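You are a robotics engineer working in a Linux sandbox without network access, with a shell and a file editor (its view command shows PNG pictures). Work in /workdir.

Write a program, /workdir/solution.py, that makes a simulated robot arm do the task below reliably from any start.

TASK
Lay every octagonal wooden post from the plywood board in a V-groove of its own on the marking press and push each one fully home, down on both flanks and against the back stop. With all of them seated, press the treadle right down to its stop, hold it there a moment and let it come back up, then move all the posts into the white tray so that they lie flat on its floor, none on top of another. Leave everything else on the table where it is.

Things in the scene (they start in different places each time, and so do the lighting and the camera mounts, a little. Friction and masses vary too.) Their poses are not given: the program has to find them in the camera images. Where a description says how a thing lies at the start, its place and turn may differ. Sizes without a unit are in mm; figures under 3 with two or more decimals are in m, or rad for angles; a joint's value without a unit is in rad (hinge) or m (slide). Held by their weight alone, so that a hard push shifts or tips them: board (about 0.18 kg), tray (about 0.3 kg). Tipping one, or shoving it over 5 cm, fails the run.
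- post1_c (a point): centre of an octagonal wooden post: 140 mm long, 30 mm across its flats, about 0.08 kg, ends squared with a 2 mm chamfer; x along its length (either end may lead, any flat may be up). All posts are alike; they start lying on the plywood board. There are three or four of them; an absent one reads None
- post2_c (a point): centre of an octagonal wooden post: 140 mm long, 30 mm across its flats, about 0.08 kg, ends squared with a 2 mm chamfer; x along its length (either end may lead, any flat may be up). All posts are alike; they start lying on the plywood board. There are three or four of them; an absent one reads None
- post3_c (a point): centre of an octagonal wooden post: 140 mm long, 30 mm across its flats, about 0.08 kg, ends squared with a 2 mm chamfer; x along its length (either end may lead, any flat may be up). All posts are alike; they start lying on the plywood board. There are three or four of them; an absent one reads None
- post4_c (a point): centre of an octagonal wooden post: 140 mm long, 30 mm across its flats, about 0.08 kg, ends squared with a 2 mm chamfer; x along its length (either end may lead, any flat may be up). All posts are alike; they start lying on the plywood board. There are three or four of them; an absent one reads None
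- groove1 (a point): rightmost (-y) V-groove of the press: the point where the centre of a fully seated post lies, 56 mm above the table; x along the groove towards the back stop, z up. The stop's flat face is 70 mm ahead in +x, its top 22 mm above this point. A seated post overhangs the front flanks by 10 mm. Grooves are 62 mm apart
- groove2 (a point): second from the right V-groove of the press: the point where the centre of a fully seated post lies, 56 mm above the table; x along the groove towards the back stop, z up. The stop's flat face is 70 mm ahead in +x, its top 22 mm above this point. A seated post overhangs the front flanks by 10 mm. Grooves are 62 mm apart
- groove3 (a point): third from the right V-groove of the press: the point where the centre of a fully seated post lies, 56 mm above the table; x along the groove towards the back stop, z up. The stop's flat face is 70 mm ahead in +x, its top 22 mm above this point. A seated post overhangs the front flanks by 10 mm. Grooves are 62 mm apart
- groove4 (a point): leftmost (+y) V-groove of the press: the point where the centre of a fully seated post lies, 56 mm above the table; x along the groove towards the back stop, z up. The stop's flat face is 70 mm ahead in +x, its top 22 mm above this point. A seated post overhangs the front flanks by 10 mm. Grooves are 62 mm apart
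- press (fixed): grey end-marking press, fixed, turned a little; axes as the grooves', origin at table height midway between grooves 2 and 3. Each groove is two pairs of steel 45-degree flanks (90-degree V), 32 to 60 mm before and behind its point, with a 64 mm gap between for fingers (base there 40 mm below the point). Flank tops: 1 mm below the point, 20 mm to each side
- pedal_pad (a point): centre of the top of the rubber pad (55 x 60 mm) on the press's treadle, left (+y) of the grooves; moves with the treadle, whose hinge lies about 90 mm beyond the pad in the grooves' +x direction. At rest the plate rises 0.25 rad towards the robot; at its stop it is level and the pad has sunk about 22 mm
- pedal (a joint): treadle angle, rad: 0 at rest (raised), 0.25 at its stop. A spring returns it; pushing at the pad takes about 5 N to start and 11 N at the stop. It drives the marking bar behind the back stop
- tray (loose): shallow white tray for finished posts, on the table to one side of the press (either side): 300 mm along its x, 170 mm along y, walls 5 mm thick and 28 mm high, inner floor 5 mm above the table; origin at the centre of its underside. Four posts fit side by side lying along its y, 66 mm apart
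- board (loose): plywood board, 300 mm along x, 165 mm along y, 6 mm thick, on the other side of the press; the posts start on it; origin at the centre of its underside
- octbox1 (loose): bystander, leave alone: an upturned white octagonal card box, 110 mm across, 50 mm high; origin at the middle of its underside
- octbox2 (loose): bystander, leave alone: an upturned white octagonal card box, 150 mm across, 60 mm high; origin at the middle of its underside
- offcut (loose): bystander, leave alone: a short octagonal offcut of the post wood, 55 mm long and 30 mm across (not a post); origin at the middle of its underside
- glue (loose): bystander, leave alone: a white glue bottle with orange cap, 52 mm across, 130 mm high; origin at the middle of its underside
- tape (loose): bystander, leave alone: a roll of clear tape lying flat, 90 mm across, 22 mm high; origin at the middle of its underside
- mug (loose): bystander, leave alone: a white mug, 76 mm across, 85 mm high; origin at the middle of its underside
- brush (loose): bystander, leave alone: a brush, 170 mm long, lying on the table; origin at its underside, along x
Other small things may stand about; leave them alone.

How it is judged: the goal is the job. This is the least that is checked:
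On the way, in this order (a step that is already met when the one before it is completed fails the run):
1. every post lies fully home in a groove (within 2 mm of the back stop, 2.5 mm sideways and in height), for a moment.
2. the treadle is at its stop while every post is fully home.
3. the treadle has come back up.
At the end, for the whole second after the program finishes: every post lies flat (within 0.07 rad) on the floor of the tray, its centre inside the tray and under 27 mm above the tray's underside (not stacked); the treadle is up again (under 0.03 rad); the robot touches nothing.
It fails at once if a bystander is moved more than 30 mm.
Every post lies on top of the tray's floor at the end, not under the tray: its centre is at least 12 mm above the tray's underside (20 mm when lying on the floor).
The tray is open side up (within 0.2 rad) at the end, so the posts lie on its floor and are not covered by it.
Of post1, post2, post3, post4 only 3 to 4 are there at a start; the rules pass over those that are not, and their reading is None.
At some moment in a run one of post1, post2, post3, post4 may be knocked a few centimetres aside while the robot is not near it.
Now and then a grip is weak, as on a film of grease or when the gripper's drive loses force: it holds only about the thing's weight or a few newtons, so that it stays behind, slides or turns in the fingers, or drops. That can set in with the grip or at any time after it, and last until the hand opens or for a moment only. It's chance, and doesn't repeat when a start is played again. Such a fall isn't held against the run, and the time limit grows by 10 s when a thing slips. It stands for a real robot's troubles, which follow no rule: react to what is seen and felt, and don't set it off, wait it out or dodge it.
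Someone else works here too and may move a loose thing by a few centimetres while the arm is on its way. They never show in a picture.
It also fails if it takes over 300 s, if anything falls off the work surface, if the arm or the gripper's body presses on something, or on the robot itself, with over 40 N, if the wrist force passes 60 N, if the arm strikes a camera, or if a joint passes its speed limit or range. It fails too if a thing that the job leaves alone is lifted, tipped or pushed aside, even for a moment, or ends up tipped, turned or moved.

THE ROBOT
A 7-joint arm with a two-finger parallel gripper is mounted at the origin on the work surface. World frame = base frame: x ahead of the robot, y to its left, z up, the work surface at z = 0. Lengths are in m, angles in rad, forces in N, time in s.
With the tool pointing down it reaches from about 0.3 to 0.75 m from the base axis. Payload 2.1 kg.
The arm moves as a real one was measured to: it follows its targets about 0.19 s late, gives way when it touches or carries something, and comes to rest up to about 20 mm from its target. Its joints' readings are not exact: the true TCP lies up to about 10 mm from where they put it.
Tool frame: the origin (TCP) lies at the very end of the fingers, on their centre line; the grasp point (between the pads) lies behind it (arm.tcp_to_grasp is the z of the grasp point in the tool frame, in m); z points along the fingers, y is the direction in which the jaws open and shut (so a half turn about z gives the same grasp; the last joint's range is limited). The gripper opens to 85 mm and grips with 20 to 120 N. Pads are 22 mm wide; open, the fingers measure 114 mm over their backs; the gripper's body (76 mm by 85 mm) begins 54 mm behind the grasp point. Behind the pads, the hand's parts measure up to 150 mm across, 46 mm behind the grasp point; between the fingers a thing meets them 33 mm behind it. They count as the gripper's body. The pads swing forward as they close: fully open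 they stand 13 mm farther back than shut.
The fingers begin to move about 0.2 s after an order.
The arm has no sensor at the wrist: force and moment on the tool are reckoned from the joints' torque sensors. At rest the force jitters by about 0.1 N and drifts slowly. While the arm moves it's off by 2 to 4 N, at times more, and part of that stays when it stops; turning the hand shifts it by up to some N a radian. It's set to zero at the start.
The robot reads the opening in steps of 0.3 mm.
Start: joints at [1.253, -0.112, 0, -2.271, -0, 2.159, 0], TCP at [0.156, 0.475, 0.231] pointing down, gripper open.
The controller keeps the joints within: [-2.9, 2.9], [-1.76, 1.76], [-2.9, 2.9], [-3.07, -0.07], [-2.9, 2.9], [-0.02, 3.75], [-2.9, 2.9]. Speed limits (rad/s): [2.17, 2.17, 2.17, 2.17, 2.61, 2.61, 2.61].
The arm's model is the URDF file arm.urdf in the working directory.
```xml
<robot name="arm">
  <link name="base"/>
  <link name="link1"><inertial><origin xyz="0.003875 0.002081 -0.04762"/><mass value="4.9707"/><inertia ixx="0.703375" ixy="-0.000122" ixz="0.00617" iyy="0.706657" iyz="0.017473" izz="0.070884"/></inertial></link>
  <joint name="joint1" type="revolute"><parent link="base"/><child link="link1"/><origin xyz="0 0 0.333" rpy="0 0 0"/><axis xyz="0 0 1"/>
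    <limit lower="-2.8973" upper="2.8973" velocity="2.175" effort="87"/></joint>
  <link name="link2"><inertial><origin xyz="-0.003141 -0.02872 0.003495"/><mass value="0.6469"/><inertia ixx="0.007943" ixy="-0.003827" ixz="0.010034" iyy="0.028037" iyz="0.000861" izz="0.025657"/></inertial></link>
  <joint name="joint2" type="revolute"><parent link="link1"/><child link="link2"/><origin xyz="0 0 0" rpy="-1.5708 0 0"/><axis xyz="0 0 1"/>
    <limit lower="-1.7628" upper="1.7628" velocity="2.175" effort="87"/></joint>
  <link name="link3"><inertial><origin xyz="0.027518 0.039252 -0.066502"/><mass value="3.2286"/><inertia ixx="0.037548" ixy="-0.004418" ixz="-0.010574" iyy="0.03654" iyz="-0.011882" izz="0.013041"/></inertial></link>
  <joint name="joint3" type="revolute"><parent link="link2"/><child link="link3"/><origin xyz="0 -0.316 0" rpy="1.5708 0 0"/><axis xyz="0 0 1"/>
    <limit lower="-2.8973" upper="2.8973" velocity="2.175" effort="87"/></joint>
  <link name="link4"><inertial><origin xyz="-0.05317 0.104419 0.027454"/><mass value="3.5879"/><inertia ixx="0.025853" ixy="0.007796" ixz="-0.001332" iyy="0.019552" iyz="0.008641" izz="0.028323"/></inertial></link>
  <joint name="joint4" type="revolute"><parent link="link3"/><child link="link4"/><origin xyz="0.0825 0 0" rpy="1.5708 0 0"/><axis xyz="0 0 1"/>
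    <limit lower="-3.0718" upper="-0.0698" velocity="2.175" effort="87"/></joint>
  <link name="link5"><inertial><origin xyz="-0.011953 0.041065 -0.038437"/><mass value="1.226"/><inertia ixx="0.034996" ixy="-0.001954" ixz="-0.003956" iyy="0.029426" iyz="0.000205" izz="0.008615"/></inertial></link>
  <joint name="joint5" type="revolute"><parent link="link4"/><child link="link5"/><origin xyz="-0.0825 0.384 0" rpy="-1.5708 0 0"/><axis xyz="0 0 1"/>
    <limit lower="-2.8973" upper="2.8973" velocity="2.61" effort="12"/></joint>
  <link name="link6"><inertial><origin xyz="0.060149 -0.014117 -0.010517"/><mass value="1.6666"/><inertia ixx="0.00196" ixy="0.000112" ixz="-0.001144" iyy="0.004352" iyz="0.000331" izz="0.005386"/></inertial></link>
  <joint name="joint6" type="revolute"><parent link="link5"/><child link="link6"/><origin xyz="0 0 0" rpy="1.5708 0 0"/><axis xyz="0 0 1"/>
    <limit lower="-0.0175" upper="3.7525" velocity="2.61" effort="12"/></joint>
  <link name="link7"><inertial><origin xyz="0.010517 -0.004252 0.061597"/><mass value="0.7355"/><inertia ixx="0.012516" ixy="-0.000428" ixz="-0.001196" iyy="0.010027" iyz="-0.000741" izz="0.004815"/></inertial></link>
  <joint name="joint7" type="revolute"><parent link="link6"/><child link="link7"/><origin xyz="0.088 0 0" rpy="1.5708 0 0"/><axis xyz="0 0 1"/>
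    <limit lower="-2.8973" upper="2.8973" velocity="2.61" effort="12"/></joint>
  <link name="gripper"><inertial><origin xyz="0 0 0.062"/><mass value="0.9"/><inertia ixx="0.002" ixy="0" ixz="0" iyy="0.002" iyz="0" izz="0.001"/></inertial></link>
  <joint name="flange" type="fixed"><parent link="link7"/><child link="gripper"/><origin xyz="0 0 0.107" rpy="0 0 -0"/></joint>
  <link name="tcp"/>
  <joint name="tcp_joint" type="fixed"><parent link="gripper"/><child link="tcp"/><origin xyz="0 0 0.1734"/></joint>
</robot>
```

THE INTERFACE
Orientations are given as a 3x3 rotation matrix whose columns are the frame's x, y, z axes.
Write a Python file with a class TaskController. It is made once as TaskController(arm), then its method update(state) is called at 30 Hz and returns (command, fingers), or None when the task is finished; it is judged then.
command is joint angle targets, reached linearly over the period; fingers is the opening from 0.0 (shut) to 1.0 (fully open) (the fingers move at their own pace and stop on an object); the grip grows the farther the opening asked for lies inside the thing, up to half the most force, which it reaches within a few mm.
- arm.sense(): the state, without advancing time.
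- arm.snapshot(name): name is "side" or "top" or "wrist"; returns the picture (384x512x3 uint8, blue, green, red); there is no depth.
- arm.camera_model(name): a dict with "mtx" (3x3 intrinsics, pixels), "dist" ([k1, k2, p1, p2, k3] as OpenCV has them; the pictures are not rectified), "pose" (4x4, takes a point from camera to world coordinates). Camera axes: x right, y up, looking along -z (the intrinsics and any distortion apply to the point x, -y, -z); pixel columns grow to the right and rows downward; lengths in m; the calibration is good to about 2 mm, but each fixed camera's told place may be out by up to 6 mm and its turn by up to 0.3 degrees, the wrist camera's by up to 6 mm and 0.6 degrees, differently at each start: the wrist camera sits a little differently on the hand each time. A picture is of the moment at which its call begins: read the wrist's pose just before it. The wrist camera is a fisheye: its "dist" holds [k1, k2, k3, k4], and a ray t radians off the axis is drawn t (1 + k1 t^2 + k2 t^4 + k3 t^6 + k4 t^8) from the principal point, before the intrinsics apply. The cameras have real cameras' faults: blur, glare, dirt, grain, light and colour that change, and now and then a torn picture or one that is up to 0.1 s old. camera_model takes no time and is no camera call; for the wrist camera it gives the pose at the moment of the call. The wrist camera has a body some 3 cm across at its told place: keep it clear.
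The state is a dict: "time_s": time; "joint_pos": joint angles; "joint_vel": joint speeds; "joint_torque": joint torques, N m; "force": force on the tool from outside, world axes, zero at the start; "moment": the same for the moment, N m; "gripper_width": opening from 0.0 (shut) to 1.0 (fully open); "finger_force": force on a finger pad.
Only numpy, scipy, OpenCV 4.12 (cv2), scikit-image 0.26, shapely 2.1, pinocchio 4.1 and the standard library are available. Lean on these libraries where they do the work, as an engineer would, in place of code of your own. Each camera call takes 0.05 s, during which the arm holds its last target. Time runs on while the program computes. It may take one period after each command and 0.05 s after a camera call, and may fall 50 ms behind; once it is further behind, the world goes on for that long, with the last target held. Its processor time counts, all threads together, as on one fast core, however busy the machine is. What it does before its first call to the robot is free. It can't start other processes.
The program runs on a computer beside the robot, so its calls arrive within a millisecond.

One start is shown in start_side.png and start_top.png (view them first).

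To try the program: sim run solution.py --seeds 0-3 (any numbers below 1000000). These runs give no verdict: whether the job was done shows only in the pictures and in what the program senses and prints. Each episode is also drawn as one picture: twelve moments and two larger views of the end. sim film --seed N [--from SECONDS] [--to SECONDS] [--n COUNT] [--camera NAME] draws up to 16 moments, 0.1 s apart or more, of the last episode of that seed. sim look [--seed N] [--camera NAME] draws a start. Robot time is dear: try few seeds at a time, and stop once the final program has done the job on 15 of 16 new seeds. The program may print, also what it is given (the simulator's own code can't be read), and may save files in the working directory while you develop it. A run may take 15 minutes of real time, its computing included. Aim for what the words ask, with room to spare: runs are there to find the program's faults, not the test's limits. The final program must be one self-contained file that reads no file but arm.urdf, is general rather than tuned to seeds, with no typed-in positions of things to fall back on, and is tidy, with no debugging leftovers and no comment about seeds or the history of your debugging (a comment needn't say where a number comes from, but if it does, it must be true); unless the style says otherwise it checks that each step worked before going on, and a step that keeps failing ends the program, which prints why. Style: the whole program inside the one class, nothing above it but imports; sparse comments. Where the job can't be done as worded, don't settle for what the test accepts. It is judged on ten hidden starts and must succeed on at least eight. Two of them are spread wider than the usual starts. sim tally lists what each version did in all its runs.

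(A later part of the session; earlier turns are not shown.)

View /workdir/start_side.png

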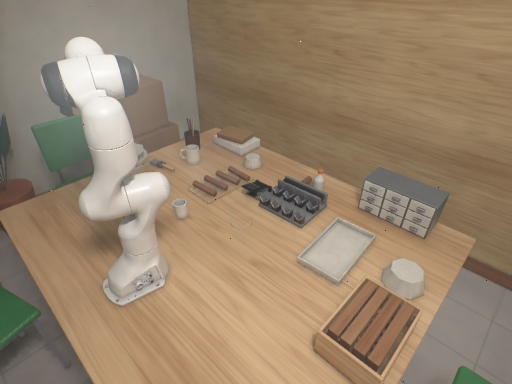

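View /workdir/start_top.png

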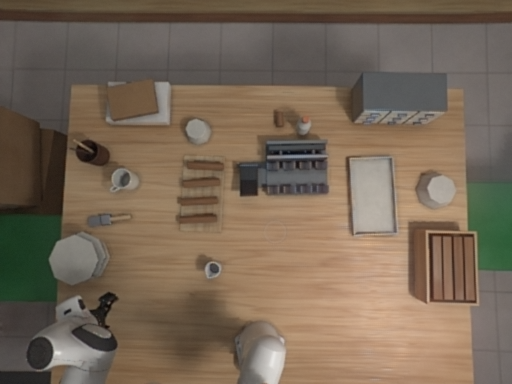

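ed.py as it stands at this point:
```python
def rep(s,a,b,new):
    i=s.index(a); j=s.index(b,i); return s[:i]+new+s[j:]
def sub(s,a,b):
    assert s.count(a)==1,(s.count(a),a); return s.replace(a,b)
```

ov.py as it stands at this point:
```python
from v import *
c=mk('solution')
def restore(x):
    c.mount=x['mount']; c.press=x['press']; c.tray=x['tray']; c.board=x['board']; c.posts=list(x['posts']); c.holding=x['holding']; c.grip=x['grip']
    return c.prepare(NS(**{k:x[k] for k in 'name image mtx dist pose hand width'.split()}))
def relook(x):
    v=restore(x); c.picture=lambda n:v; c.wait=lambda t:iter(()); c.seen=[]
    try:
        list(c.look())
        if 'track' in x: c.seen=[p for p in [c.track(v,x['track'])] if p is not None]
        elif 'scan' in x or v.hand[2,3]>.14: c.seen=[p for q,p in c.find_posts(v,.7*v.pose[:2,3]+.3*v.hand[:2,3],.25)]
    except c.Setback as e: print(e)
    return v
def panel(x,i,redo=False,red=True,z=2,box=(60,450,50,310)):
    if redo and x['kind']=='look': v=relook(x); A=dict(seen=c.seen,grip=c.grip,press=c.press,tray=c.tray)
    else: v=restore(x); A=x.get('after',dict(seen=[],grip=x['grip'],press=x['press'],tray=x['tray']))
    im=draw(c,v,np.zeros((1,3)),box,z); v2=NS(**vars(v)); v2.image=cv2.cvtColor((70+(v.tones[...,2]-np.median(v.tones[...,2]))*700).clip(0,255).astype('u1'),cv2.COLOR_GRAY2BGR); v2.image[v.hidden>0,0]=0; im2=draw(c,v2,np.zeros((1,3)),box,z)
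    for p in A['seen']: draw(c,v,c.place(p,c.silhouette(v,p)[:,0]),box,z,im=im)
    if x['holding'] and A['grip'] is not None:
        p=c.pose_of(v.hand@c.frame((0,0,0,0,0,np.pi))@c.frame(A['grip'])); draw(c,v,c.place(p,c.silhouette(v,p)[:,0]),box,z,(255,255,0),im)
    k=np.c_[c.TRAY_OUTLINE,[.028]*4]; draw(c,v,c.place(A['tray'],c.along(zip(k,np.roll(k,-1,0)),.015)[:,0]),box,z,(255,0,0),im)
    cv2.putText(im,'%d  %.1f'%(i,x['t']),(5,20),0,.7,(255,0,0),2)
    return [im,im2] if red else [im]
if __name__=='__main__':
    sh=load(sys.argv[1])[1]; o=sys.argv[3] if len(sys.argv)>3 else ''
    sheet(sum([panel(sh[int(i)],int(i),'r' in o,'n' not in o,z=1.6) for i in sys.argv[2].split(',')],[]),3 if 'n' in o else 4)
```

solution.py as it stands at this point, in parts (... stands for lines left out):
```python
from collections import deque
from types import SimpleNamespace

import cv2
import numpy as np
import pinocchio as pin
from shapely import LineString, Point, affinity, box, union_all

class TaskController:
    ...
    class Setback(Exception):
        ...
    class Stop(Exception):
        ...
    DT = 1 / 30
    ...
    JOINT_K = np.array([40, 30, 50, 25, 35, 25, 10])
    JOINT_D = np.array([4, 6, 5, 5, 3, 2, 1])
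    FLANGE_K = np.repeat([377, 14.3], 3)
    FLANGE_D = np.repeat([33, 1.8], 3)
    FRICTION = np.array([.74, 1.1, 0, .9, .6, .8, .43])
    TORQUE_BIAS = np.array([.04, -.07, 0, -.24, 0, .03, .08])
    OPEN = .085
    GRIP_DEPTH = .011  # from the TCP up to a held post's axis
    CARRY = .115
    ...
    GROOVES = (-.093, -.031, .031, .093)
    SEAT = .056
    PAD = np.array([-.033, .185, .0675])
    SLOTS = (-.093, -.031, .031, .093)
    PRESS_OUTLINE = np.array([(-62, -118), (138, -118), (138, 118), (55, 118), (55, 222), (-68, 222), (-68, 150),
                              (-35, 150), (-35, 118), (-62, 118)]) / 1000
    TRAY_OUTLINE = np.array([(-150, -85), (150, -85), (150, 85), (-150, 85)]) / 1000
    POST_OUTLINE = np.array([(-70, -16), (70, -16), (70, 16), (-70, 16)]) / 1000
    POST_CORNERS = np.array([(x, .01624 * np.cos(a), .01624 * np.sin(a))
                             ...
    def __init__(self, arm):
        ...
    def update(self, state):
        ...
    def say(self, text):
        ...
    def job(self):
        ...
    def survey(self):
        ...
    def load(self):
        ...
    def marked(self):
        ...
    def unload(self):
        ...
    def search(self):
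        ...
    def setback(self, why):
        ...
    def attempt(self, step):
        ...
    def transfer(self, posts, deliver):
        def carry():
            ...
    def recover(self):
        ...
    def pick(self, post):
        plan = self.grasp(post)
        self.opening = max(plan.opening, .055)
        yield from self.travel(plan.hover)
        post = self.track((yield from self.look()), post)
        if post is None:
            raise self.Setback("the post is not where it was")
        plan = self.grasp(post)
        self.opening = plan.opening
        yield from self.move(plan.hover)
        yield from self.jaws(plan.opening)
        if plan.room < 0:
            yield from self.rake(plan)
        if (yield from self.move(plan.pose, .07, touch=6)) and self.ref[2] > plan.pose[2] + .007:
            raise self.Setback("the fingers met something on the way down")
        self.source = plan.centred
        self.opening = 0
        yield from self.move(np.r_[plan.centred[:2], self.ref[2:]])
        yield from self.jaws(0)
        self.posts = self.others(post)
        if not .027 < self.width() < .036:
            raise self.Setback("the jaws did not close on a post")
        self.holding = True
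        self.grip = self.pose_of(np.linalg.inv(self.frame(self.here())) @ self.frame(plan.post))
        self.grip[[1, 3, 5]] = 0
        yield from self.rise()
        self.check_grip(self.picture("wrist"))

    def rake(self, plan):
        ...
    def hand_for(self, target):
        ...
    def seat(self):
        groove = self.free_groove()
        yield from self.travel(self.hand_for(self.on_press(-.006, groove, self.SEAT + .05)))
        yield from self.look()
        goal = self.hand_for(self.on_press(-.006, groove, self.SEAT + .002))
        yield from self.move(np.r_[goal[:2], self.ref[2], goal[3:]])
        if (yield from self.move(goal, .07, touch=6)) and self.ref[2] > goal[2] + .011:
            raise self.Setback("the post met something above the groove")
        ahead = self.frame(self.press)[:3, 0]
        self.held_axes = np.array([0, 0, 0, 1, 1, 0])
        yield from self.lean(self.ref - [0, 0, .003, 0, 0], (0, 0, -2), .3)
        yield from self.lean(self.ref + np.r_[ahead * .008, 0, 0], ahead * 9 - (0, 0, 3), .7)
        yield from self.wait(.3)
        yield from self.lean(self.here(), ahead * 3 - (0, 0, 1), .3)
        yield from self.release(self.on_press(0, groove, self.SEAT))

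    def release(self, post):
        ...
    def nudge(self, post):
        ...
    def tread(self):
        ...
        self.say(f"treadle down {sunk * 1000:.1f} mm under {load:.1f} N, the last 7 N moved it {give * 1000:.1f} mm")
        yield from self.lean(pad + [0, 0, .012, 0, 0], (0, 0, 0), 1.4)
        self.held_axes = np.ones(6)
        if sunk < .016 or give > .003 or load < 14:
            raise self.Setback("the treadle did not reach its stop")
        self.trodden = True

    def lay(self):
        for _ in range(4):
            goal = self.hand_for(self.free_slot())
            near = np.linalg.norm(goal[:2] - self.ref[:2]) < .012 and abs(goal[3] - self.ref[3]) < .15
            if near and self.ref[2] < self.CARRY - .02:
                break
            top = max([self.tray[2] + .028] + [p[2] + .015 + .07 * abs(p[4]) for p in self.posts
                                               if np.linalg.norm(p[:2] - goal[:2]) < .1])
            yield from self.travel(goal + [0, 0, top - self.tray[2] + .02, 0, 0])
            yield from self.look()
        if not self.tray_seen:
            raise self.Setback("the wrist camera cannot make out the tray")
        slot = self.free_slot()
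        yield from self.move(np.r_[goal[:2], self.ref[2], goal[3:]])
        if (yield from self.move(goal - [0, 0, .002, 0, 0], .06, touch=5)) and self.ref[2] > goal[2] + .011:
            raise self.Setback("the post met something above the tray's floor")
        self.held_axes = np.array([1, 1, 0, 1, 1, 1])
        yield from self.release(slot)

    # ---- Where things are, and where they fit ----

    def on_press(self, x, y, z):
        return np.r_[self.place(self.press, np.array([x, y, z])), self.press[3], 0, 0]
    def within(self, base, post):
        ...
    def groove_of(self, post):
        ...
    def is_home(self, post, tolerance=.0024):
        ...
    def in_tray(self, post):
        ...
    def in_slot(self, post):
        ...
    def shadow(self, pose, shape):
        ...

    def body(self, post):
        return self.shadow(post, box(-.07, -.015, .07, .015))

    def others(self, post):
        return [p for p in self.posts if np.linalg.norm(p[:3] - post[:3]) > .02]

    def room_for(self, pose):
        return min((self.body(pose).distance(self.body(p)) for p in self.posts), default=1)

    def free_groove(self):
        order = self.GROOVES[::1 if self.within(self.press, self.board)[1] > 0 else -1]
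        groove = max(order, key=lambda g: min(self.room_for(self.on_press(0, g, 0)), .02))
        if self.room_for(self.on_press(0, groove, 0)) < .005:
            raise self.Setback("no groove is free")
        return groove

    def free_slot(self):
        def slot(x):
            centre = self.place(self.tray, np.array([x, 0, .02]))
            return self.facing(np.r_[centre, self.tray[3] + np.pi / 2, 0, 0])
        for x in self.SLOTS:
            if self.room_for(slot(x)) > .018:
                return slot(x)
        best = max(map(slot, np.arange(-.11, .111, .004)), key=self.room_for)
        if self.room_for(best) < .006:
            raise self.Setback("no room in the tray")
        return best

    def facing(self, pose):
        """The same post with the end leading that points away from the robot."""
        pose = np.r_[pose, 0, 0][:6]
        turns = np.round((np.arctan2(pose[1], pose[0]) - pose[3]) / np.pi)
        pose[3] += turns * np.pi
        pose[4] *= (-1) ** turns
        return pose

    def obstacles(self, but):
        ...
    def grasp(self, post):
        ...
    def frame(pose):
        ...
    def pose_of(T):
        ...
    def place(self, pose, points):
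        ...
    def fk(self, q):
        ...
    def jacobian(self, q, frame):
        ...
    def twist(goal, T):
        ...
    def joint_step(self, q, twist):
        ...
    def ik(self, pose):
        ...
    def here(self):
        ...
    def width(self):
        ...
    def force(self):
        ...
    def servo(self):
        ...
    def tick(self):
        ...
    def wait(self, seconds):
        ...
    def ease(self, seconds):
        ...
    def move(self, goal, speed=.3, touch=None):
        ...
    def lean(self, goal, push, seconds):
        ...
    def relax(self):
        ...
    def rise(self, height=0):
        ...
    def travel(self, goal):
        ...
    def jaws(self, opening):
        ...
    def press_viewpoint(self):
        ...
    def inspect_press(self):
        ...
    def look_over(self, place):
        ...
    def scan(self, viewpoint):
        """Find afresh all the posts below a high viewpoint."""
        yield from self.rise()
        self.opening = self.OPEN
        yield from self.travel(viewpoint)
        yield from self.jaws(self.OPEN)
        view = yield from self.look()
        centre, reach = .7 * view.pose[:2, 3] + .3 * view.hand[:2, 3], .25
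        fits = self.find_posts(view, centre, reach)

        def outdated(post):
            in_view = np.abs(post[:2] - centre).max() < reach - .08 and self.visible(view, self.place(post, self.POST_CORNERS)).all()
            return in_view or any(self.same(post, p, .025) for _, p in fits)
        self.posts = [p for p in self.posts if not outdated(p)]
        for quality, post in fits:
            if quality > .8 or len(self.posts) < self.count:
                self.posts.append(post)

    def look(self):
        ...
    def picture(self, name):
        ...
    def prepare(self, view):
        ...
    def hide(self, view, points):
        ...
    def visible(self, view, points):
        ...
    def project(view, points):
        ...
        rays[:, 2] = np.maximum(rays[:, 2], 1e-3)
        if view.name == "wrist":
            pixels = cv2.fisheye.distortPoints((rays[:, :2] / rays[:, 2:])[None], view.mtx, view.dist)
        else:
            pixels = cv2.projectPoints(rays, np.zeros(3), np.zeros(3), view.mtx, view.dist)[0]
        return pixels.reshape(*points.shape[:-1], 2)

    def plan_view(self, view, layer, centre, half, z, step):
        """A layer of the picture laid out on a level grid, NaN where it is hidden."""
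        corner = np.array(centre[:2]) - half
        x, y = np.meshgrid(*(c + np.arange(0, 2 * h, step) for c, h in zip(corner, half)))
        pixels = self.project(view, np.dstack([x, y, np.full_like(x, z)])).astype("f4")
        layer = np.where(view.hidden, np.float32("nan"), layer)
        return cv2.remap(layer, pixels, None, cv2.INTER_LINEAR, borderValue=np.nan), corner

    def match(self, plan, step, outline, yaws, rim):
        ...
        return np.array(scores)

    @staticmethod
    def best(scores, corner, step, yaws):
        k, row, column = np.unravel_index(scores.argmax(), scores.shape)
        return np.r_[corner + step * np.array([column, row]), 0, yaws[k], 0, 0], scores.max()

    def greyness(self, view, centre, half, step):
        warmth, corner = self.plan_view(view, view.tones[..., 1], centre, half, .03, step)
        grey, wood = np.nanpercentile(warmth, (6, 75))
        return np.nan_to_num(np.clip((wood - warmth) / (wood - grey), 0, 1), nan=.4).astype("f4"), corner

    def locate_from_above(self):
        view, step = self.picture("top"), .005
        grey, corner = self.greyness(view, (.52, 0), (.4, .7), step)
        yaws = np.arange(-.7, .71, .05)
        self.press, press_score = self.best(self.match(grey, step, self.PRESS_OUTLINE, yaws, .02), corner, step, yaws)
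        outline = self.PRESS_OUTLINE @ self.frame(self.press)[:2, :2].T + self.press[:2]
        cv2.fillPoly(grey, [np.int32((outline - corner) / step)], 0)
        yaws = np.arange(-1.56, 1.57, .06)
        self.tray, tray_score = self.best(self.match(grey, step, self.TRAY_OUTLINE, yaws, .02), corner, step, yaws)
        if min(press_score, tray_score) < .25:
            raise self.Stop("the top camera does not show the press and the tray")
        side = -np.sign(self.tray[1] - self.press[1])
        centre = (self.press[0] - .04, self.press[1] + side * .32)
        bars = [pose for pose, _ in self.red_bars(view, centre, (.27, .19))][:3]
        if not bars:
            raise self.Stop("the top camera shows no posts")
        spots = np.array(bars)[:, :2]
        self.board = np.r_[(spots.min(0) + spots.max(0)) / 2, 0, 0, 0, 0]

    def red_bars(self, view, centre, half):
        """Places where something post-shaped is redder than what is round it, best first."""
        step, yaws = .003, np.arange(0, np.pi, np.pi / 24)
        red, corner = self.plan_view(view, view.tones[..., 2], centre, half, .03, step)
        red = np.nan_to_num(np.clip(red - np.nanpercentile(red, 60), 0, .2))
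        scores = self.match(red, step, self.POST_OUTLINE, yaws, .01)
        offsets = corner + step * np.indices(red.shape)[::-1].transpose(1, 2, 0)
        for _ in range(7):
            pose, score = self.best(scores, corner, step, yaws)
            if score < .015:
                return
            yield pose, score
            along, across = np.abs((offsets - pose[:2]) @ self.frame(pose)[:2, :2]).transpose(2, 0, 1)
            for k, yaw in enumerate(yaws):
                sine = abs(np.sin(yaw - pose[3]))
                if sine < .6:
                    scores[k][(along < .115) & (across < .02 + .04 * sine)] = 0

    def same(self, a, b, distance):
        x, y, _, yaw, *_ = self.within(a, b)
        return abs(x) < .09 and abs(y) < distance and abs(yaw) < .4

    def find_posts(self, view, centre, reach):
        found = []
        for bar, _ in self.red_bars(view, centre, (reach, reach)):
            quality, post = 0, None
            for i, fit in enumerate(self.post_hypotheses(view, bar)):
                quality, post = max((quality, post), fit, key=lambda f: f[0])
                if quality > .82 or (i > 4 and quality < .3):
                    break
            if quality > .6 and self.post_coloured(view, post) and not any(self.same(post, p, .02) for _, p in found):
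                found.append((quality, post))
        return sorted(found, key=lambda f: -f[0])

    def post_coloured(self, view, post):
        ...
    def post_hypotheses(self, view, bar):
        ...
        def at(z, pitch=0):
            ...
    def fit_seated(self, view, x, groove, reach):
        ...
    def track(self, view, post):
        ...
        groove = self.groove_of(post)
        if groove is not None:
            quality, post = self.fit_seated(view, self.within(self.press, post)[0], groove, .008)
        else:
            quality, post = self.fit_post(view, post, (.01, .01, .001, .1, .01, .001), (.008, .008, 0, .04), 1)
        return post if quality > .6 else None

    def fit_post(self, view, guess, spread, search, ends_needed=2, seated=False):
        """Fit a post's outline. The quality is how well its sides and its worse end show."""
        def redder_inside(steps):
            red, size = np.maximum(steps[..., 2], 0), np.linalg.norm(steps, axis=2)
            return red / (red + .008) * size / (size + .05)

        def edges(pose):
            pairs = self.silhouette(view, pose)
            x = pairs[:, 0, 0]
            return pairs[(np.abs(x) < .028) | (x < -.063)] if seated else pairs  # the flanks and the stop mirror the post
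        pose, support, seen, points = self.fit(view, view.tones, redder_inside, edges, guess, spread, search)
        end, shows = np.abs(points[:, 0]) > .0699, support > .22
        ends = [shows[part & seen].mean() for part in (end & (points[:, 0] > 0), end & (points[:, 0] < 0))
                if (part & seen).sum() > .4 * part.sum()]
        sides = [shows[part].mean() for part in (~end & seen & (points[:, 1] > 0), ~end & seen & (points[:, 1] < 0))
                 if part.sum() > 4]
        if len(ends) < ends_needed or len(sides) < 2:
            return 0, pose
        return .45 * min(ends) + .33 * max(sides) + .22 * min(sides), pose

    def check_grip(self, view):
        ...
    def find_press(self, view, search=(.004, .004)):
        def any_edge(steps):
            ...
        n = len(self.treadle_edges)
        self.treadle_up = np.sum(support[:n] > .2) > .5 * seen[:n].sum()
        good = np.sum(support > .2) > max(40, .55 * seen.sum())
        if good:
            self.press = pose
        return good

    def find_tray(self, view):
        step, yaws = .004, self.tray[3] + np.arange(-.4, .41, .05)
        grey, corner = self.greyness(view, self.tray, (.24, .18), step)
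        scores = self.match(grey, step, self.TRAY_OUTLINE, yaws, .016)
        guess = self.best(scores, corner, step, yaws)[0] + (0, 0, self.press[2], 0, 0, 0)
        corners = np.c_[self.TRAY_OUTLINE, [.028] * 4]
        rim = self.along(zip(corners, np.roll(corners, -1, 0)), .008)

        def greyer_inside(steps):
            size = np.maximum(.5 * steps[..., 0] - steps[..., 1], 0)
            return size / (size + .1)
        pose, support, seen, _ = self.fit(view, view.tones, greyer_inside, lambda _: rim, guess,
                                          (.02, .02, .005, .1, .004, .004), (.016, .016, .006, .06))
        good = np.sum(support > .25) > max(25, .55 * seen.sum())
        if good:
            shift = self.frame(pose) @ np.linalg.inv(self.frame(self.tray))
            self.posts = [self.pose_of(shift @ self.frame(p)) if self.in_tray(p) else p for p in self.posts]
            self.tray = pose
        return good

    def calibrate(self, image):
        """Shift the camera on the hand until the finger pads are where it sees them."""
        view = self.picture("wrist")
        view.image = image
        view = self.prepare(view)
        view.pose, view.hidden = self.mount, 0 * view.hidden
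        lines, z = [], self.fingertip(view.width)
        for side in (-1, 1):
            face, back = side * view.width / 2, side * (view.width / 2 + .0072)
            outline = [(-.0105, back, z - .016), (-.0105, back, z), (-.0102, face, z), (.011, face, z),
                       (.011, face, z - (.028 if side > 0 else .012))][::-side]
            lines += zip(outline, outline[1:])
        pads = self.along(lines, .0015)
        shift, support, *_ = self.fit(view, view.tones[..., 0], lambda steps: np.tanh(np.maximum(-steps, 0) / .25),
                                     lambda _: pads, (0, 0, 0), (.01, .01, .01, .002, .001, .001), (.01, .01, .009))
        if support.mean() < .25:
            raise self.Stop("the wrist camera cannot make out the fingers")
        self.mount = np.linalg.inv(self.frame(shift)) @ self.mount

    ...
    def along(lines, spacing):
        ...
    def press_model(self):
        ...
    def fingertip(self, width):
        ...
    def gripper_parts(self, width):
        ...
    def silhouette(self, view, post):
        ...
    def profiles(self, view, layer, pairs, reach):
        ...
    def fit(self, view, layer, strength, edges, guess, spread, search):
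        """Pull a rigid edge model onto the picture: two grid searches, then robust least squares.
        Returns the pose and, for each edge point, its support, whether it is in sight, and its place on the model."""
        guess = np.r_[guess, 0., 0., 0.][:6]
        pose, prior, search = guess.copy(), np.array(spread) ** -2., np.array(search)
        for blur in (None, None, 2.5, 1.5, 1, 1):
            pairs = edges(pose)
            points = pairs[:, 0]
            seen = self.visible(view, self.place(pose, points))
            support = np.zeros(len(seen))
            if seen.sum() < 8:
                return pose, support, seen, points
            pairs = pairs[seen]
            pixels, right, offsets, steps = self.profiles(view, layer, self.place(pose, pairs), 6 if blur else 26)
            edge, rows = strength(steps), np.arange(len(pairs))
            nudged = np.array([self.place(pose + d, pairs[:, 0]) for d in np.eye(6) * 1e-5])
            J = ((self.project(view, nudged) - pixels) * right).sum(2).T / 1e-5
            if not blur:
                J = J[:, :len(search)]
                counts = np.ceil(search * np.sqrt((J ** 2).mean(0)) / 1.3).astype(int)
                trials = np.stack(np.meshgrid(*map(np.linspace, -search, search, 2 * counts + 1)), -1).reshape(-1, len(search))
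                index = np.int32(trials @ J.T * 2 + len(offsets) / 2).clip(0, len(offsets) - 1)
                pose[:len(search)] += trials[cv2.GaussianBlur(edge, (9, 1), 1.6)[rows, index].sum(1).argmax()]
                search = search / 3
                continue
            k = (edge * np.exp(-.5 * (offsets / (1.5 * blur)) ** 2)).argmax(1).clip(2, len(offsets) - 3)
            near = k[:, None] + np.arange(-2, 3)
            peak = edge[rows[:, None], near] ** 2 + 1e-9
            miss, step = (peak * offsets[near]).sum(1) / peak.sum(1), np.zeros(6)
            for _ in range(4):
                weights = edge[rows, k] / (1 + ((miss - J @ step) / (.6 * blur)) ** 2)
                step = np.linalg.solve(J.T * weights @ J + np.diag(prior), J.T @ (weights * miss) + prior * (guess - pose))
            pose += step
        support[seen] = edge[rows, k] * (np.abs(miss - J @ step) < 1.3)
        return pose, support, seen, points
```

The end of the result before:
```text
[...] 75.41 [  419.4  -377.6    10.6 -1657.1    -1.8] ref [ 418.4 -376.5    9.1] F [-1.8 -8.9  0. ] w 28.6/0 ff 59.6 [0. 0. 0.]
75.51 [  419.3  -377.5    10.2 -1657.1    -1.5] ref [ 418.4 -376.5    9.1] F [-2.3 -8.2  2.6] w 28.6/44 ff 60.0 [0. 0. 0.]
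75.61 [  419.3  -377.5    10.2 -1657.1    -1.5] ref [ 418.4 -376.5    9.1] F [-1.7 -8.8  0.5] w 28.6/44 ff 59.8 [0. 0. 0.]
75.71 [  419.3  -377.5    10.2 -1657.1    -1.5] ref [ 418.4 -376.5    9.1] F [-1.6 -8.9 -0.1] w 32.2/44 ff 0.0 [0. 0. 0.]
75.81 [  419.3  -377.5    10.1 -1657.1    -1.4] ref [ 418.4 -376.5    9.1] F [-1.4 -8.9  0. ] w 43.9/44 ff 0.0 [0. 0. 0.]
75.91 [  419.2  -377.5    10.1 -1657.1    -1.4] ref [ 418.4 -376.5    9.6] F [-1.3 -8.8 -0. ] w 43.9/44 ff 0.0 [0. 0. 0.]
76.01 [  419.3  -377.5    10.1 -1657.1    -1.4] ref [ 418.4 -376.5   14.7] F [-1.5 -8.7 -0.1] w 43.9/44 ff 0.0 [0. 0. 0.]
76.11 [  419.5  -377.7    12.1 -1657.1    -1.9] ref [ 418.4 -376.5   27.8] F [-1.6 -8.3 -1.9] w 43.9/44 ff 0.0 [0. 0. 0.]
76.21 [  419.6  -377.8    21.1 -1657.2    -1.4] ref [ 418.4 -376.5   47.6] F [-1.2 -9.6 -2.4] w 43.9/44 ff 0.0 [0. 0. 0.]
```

```bash
cd /workdir; python3 - <<'E'
from ed import *
s=open('solution.py').read()
s=rep(s,"    def find_tray","    def calibrate",'''    def find_tray(self, view):
        """Fit the tray's rim, starting where it was and then ever farther off. Posts in it move with it."""
        corners = np.c_[self.TRAY_OUTLINE, [.028] * 4]
        rim = self.along(zip(corners, np.roll(corners, -1, 0)), .008)
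        x, y = rim[:, 0, :2].T
        walls = (x > .1499, x < -.1499, y > .0849, y < -.0849)

        def greyer_inside(steps):
            size = np.maximum(.5 * steps[..., 0] - steps[..., 1], 0)
            return size / (size + .1)
        shifts = sorted(product((0, -.025, .025, -.05, .05), (0, -.025, .025, -.05, .05), (0,), (0, -.2, .2)),
                        key=lambda s: np.hypot(*s[:2]) + .2 * abs(s[3]))
        best, tray = 0, None
        for shift in shifts:
            pose, support, seen, _ = self.fit(view, view.tones, greyer_inside, lambda _: rim, self.tray[:4] + shift,
                                              (.02, .02, .005, .1, .004, .004), (.018, .018, 0, .11))
            shown = sorted([0] * 3 + [np.mean(support[w & seen] > .25) for w in walls if (w & seen).sum() > 4])
            quality = (shown[-3] + shown[-2]) / 2 * (shown[-3] > .3)
            if quality > best:
                best, tray = quality, pose
            if best > .8:
                break
        if best < .5:
            return False
        motion = self.frame(tray) @ np.linalg.inv(self.frame(self.tray))
        self.posts = [self.pose_of(motion @ self.frame(p)) if self.in_tray(p) else p for p in self.posts]
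        self.tray = tray
        return True

''')
s=sub(s,"from types import","from itertools import product\nfrom types import")
s=rep(s,"    def greyness","    def locate_from","")
s=sub(s,"        grey, corner = self.greyness(view, (.52, 0), (.4, .7), step)\n",'''        warmth, corner = self.plan_view(view, view.tones[..., 1], (.52, 0), (.4, .7), step)
        coolest, wood = np.nanpercentile(warmth, (6, 60))
        grey = np.nan_to_num(np.clip((wood - warmth) / (wood - coolest), 0, 1)).astype("f4")
''')
s=sub(s,"centre, half, z, step):","centre, half, step):")
s=sub(s,"np.full_like(x, z)","np.full_like(x, .03)")
s=sub(s,"on a level grid, NaN","on a level grid 30 mm above the table, NaN")
s=sub(s,"centre, half, .03, step)","centre, half, step)")
s=sub(s,'''            quality, post = 0, None
            for i, fit''','''            if np.linalg.norm(bar[:2] - view.pose[:2, 3]) > .75 * view.pose[2, 3]:
                continue
            quality, post = 0, None
            for i, fit''')
s=sub(s,"in_view = np.abs(post[:2] - centre).max() < reach - .08 and self.visible(view, self.place(post, self.POST_CORNERS)).all()",
"in_view = (np.linalg.norm(post[:2] - centre) < .17\n                       and self.visible(view, self.place(post, self.POST_CORNERS)).all())")
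s=sub(s,'''        centre, reach = .7 * view.pose[:2, 3] + .3 * view.hand[:2, 3], .25
        fits = self.find_posts(view, centre, reach)
''','''        centre = .7 * view.pose[:2, 3] + .3 * view.hand[:2, 3]
        fits = self.find_posts(view, centre)
''')
s=sub(s,"def find_posts(self, view, centre, reach)","def find_posts(self, view, centre)")
s=sub(s,"(reach, reach)","(.25, .25)")
s=sub(s,"    def fit_post(",'''    def refresh(self, view, posts):
        """Follow the given posts to where they now lie. Returns those that are nowhere to be seen."""
        lost = []
        for post in posts:
            others, now = self.others(post), self.track(view, post)
            for across, turn in product((.014, -.014, .028, -.028, .042, -.042, 0), (0, -.2, .2)):
                if now is None and self.groove_of(post) is None:
                    guess = self.pose_of(self.frame(post) @ self.frame((0, across, 0, turn)))
                    quality, fit = self.fit_post(view, guess, (.02, .02, .001, .2, .01, .001), (.014, .014, 0, .11), 1)
                    if quality > .75 and not any(self.same(fit, p, .02) for p in others):
                        now = fit
            if now is None:
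                lost.append(post)
            else:
                self.posts = others + [now]
        return lost

    def fit_post(''')
s=sub(s,'''        post = self.track((yield from self.look()), post)
        if post is None:
            raise self.Setback("the post is not where it was")
''','''        view = yield from self.look()
        self.refresh(view, [p for p in self.others(post) if self.body(p).distance(self.body(post)) < .06])
        others, post = self.others(post), self.track(view, post)
        if post is None:
            raise self.Setback("the post is not where it was")
        self.posts = others + [post]
''')
s=rep(s,"    def lay(","        yield from self.move(np.r_[goal[:2], self.ref[2], goal[3:]])\n        if (yield from self.move(goal - [0",'''    def lay(self):
        slot = self.free_slot()
        for _ in range(4):
            top = max([self.tray[2] + .028] + [p[2] + .015 + .07 * abs(p[4]) for p in self.posts
                                               if np.linalg.norm(p[:2] - slot[:2]) < .12])
            yield from self.travel(self.hand_for(slot) + [0, 0, top - self.tray[2] + .02, 0, 0])
            view = yield from self.look()
            if not self.tray_seen:
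                raise self.Setback("the wrist camera cannot make out the tray")
            near = [p for p in self.posts if self.in_tray(p) and np.linalg.norm(p[:2] - slot[:2]) < .1]
            # A post that has gone out of sight may be under the one in the hand.
            was, slot = slot, self.free_slot(avoid=[slot] if self.refresh(view, near) and not _ else [])
            if np.linalg.norm(slot[:2] - was[:2]) < .012 and abs(slot[3] - was[3]) < .1:
                break
        else:
            raise self.Setback("the place in the tray keeps changing")
        goal = self.hand_for(slot)
''')
s=sub(s,"        for _ in range(4):\n            top","        for looks in range(4):\n            top")
s=sub(s,"and not _ else","and not looks else")
s=rep(s,"    def room_for","    def free_groove",'''    def room_for(self, pose, avoid=()):
        return min((self.body(pose).distance(self.body(p)) for p in [*self.posts, *avoid]), default=1)

''')
s=rep(s,"    def free_slot","    def facing",'''    def free_slot(self, avoid=()):
        def slot(x):
            centre = self.place(self.tray, np.array([x, 0, .02]))
            return self.facing(np.r_[centre, self.tray[3] + np.pi / 2, 0, 0])
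        for x in self.SLOTS:
            if self.room_for(slot(x), avoid) > .018:
                return slot(x)
        best = max(map(slot, np.arange(-.114, .115, .003)), key=lambda pose: min(self.room_for(pose), .03))
        if self.room_for(best) < .006:
            raise self.Setback("no room in the tray")
        return best

''')
open('solution.py','w').write(s)
o=open('ov.py').read()
o=sub(o,"v.hand[:2,3],.25)]","v.hand[:2,3])]")
open('ov.py','w').write(o)
E
cat > t3.py <<'E'
from ov import *
import time
np.set_printoptions(precision=1,suppress=True)
rng=np.random.default_rng(0)
for n in ('e_0','e_1','e_2'):
  sh=load(n)[1]
  for i,x in list(enumerate(sh))[:40]:
    if x['kind']=='look' and np.linalg.norm(x['hand'][:2,3]-x['tray'][:2])<.15:
      o=[]
      for k in range(3):
        v=restore(x); 
        if k: c.tray=ref+np.r_[rng.uniform(-.04,.04,2),0,rng.uniform(-.2,.2),0,0]
        c.picture=lambda n:v; c.wait=lambda t:iter(()); t=time.time(); list(c.look())
        if not k: ref=c.tray
        o+=[c.tray_seen,(c.tray-ref*bool(k))[:4]*1000,'%.2f'%(time.time()-t)]
      print(n,i,*o)
E
python3 t3.py
```

```text
e_0 6 True [ 395.5 -326.3    4.   -11.9] 0.03 False [  11.   -18.4    0.  -183.6] 0.02 False [-38.7  25.1   0.  165.1] 0.02
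e_0 21 True [ 395.5 -332.     1.6   -4.3] 0.01 True [-0.  -0.  -0.  -0.4] 0.02 True [-0.   0.  -0.  -1.2] 0.04
e_0 24 True [ 395.4 -330.6    1.2   -5.2] 0.01 True [0.  0.  0.  0.1] 0.05 True [-0.   0.  -0.   0.1] 0.06
e_0 27 True [ 395.5 -329.     1.2   -4. ] 0.01 True [ 0.  -0.3  0.  -3.2] 0.01 True [-0. -0. -0. -0.] 0.04
e_0 30 True [ 395.4 -327.5    1.4   -4.6] 0.01 True [-0.  -0.2  0.   1.9] 0.01 True [ 0.   0.  -0.   0.4] 0.03
e_0 31 True [ 395.8 -331.3    1.4   -6. ] 0.01 True [ 0.  -0.  -0.  -0.2] 0.01 True [ 0.  -0.  -0.   0.1] 0.01
e_1 23 True [ 525.3 -305.7    4.7  -79.7] 0.02 True [-0.1  0.   0.2  0.6] 0.02 True [-0.1  0.   0.1 -0.1] 0.01
e_1 24 True [ 525.8 -306.4    4.1  -76.6] 0.01 True [ 0.  -0.  -0.  -0.1] 0.01 True [ 0.2 -0.  -0.1 -0. ] 0.02
e_1 27 True [ 526.1 -304.7    2.9  -76.5] 0.01 True [ 0.   0.  -0.   0.2] 0.06 True [-0.1  0.1 -0.  -1. ] 0.01
e_1 30 True [ 525.9 -302.6    1.6  -75.8] 0.01 True [ 0.   0.  -0.1 -0.2] 0.02 True [ 0.   0.  -0.  -0.5] 0.01
e_1 33 True [ 525.4 -300.5    0.7  -75.8] 0.01 True [-0.1  0.  -0.  -0.6] 0.01 True [-0.   0.  -0.  -0.1] 0.01
e_1 34 True [ 527.3 -304.9    2.4  -78.2] 0.01 True [-0.2  0.2  0.2 -1.8] 0.01 True [-14.3   1.2   1.    0.1] 0.01
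e_2 20 True [ 510.4 -385.     1.8  -88.1] 0.02 True [ 0.  -0.   0.   0.2] 0.02 True [ 0.  -0.3  0.   3.1] 0.01
e_2 21 True [ 510.5 -385.4    1.6  -87.3] 0.01 True [-0.  -0.   0.  -0.2] 0.03 True [-0.   0.   0.   0.2] 0.01
e_2 26 True [ 509.3 -383.8    2.   -88.3] 0.01 True [-0.   0.   0.  -0.1] 0.01 True [-0.  0.  0. -0.] 0.05
e_2 29 True [ 509.3 -382.2    2.8  -88.2] 0.01 True [47.7 -4.1 -1.7 -0.7] 0.02 True [47.8 -4.  -1.7  1. ] 0.02
e_2 30 True [ 535.  -383.     2.1  -88.1] 0.06 True [-25.7   2.1   2.   -0. ] 0.02 True [27.7 -2.5  0.6 -0.6] 0.09
e_2 32 True [ 555.8 -386.5    2.8  -89.3] 0.01 True [12.6 -1.1 -0.2  1. ] 0.02 True [12.6 -1.1 -0.2  1.6] 0.01
e_2 35 True [ 509.2 -382.2    2.8  -88.3] 0.01 True [-0.   0.  -0.  -0.2] 0.05 True [-0.   0.  -0.  -0.7] 0.04
e_2 38 True [ 509.5 -380.6    4.3  -88.7] 0.01 True [ 0.  -0.   0.1  0.5] 0.01 True [-20.    1.8   0.5  -0.5] 0.01
```

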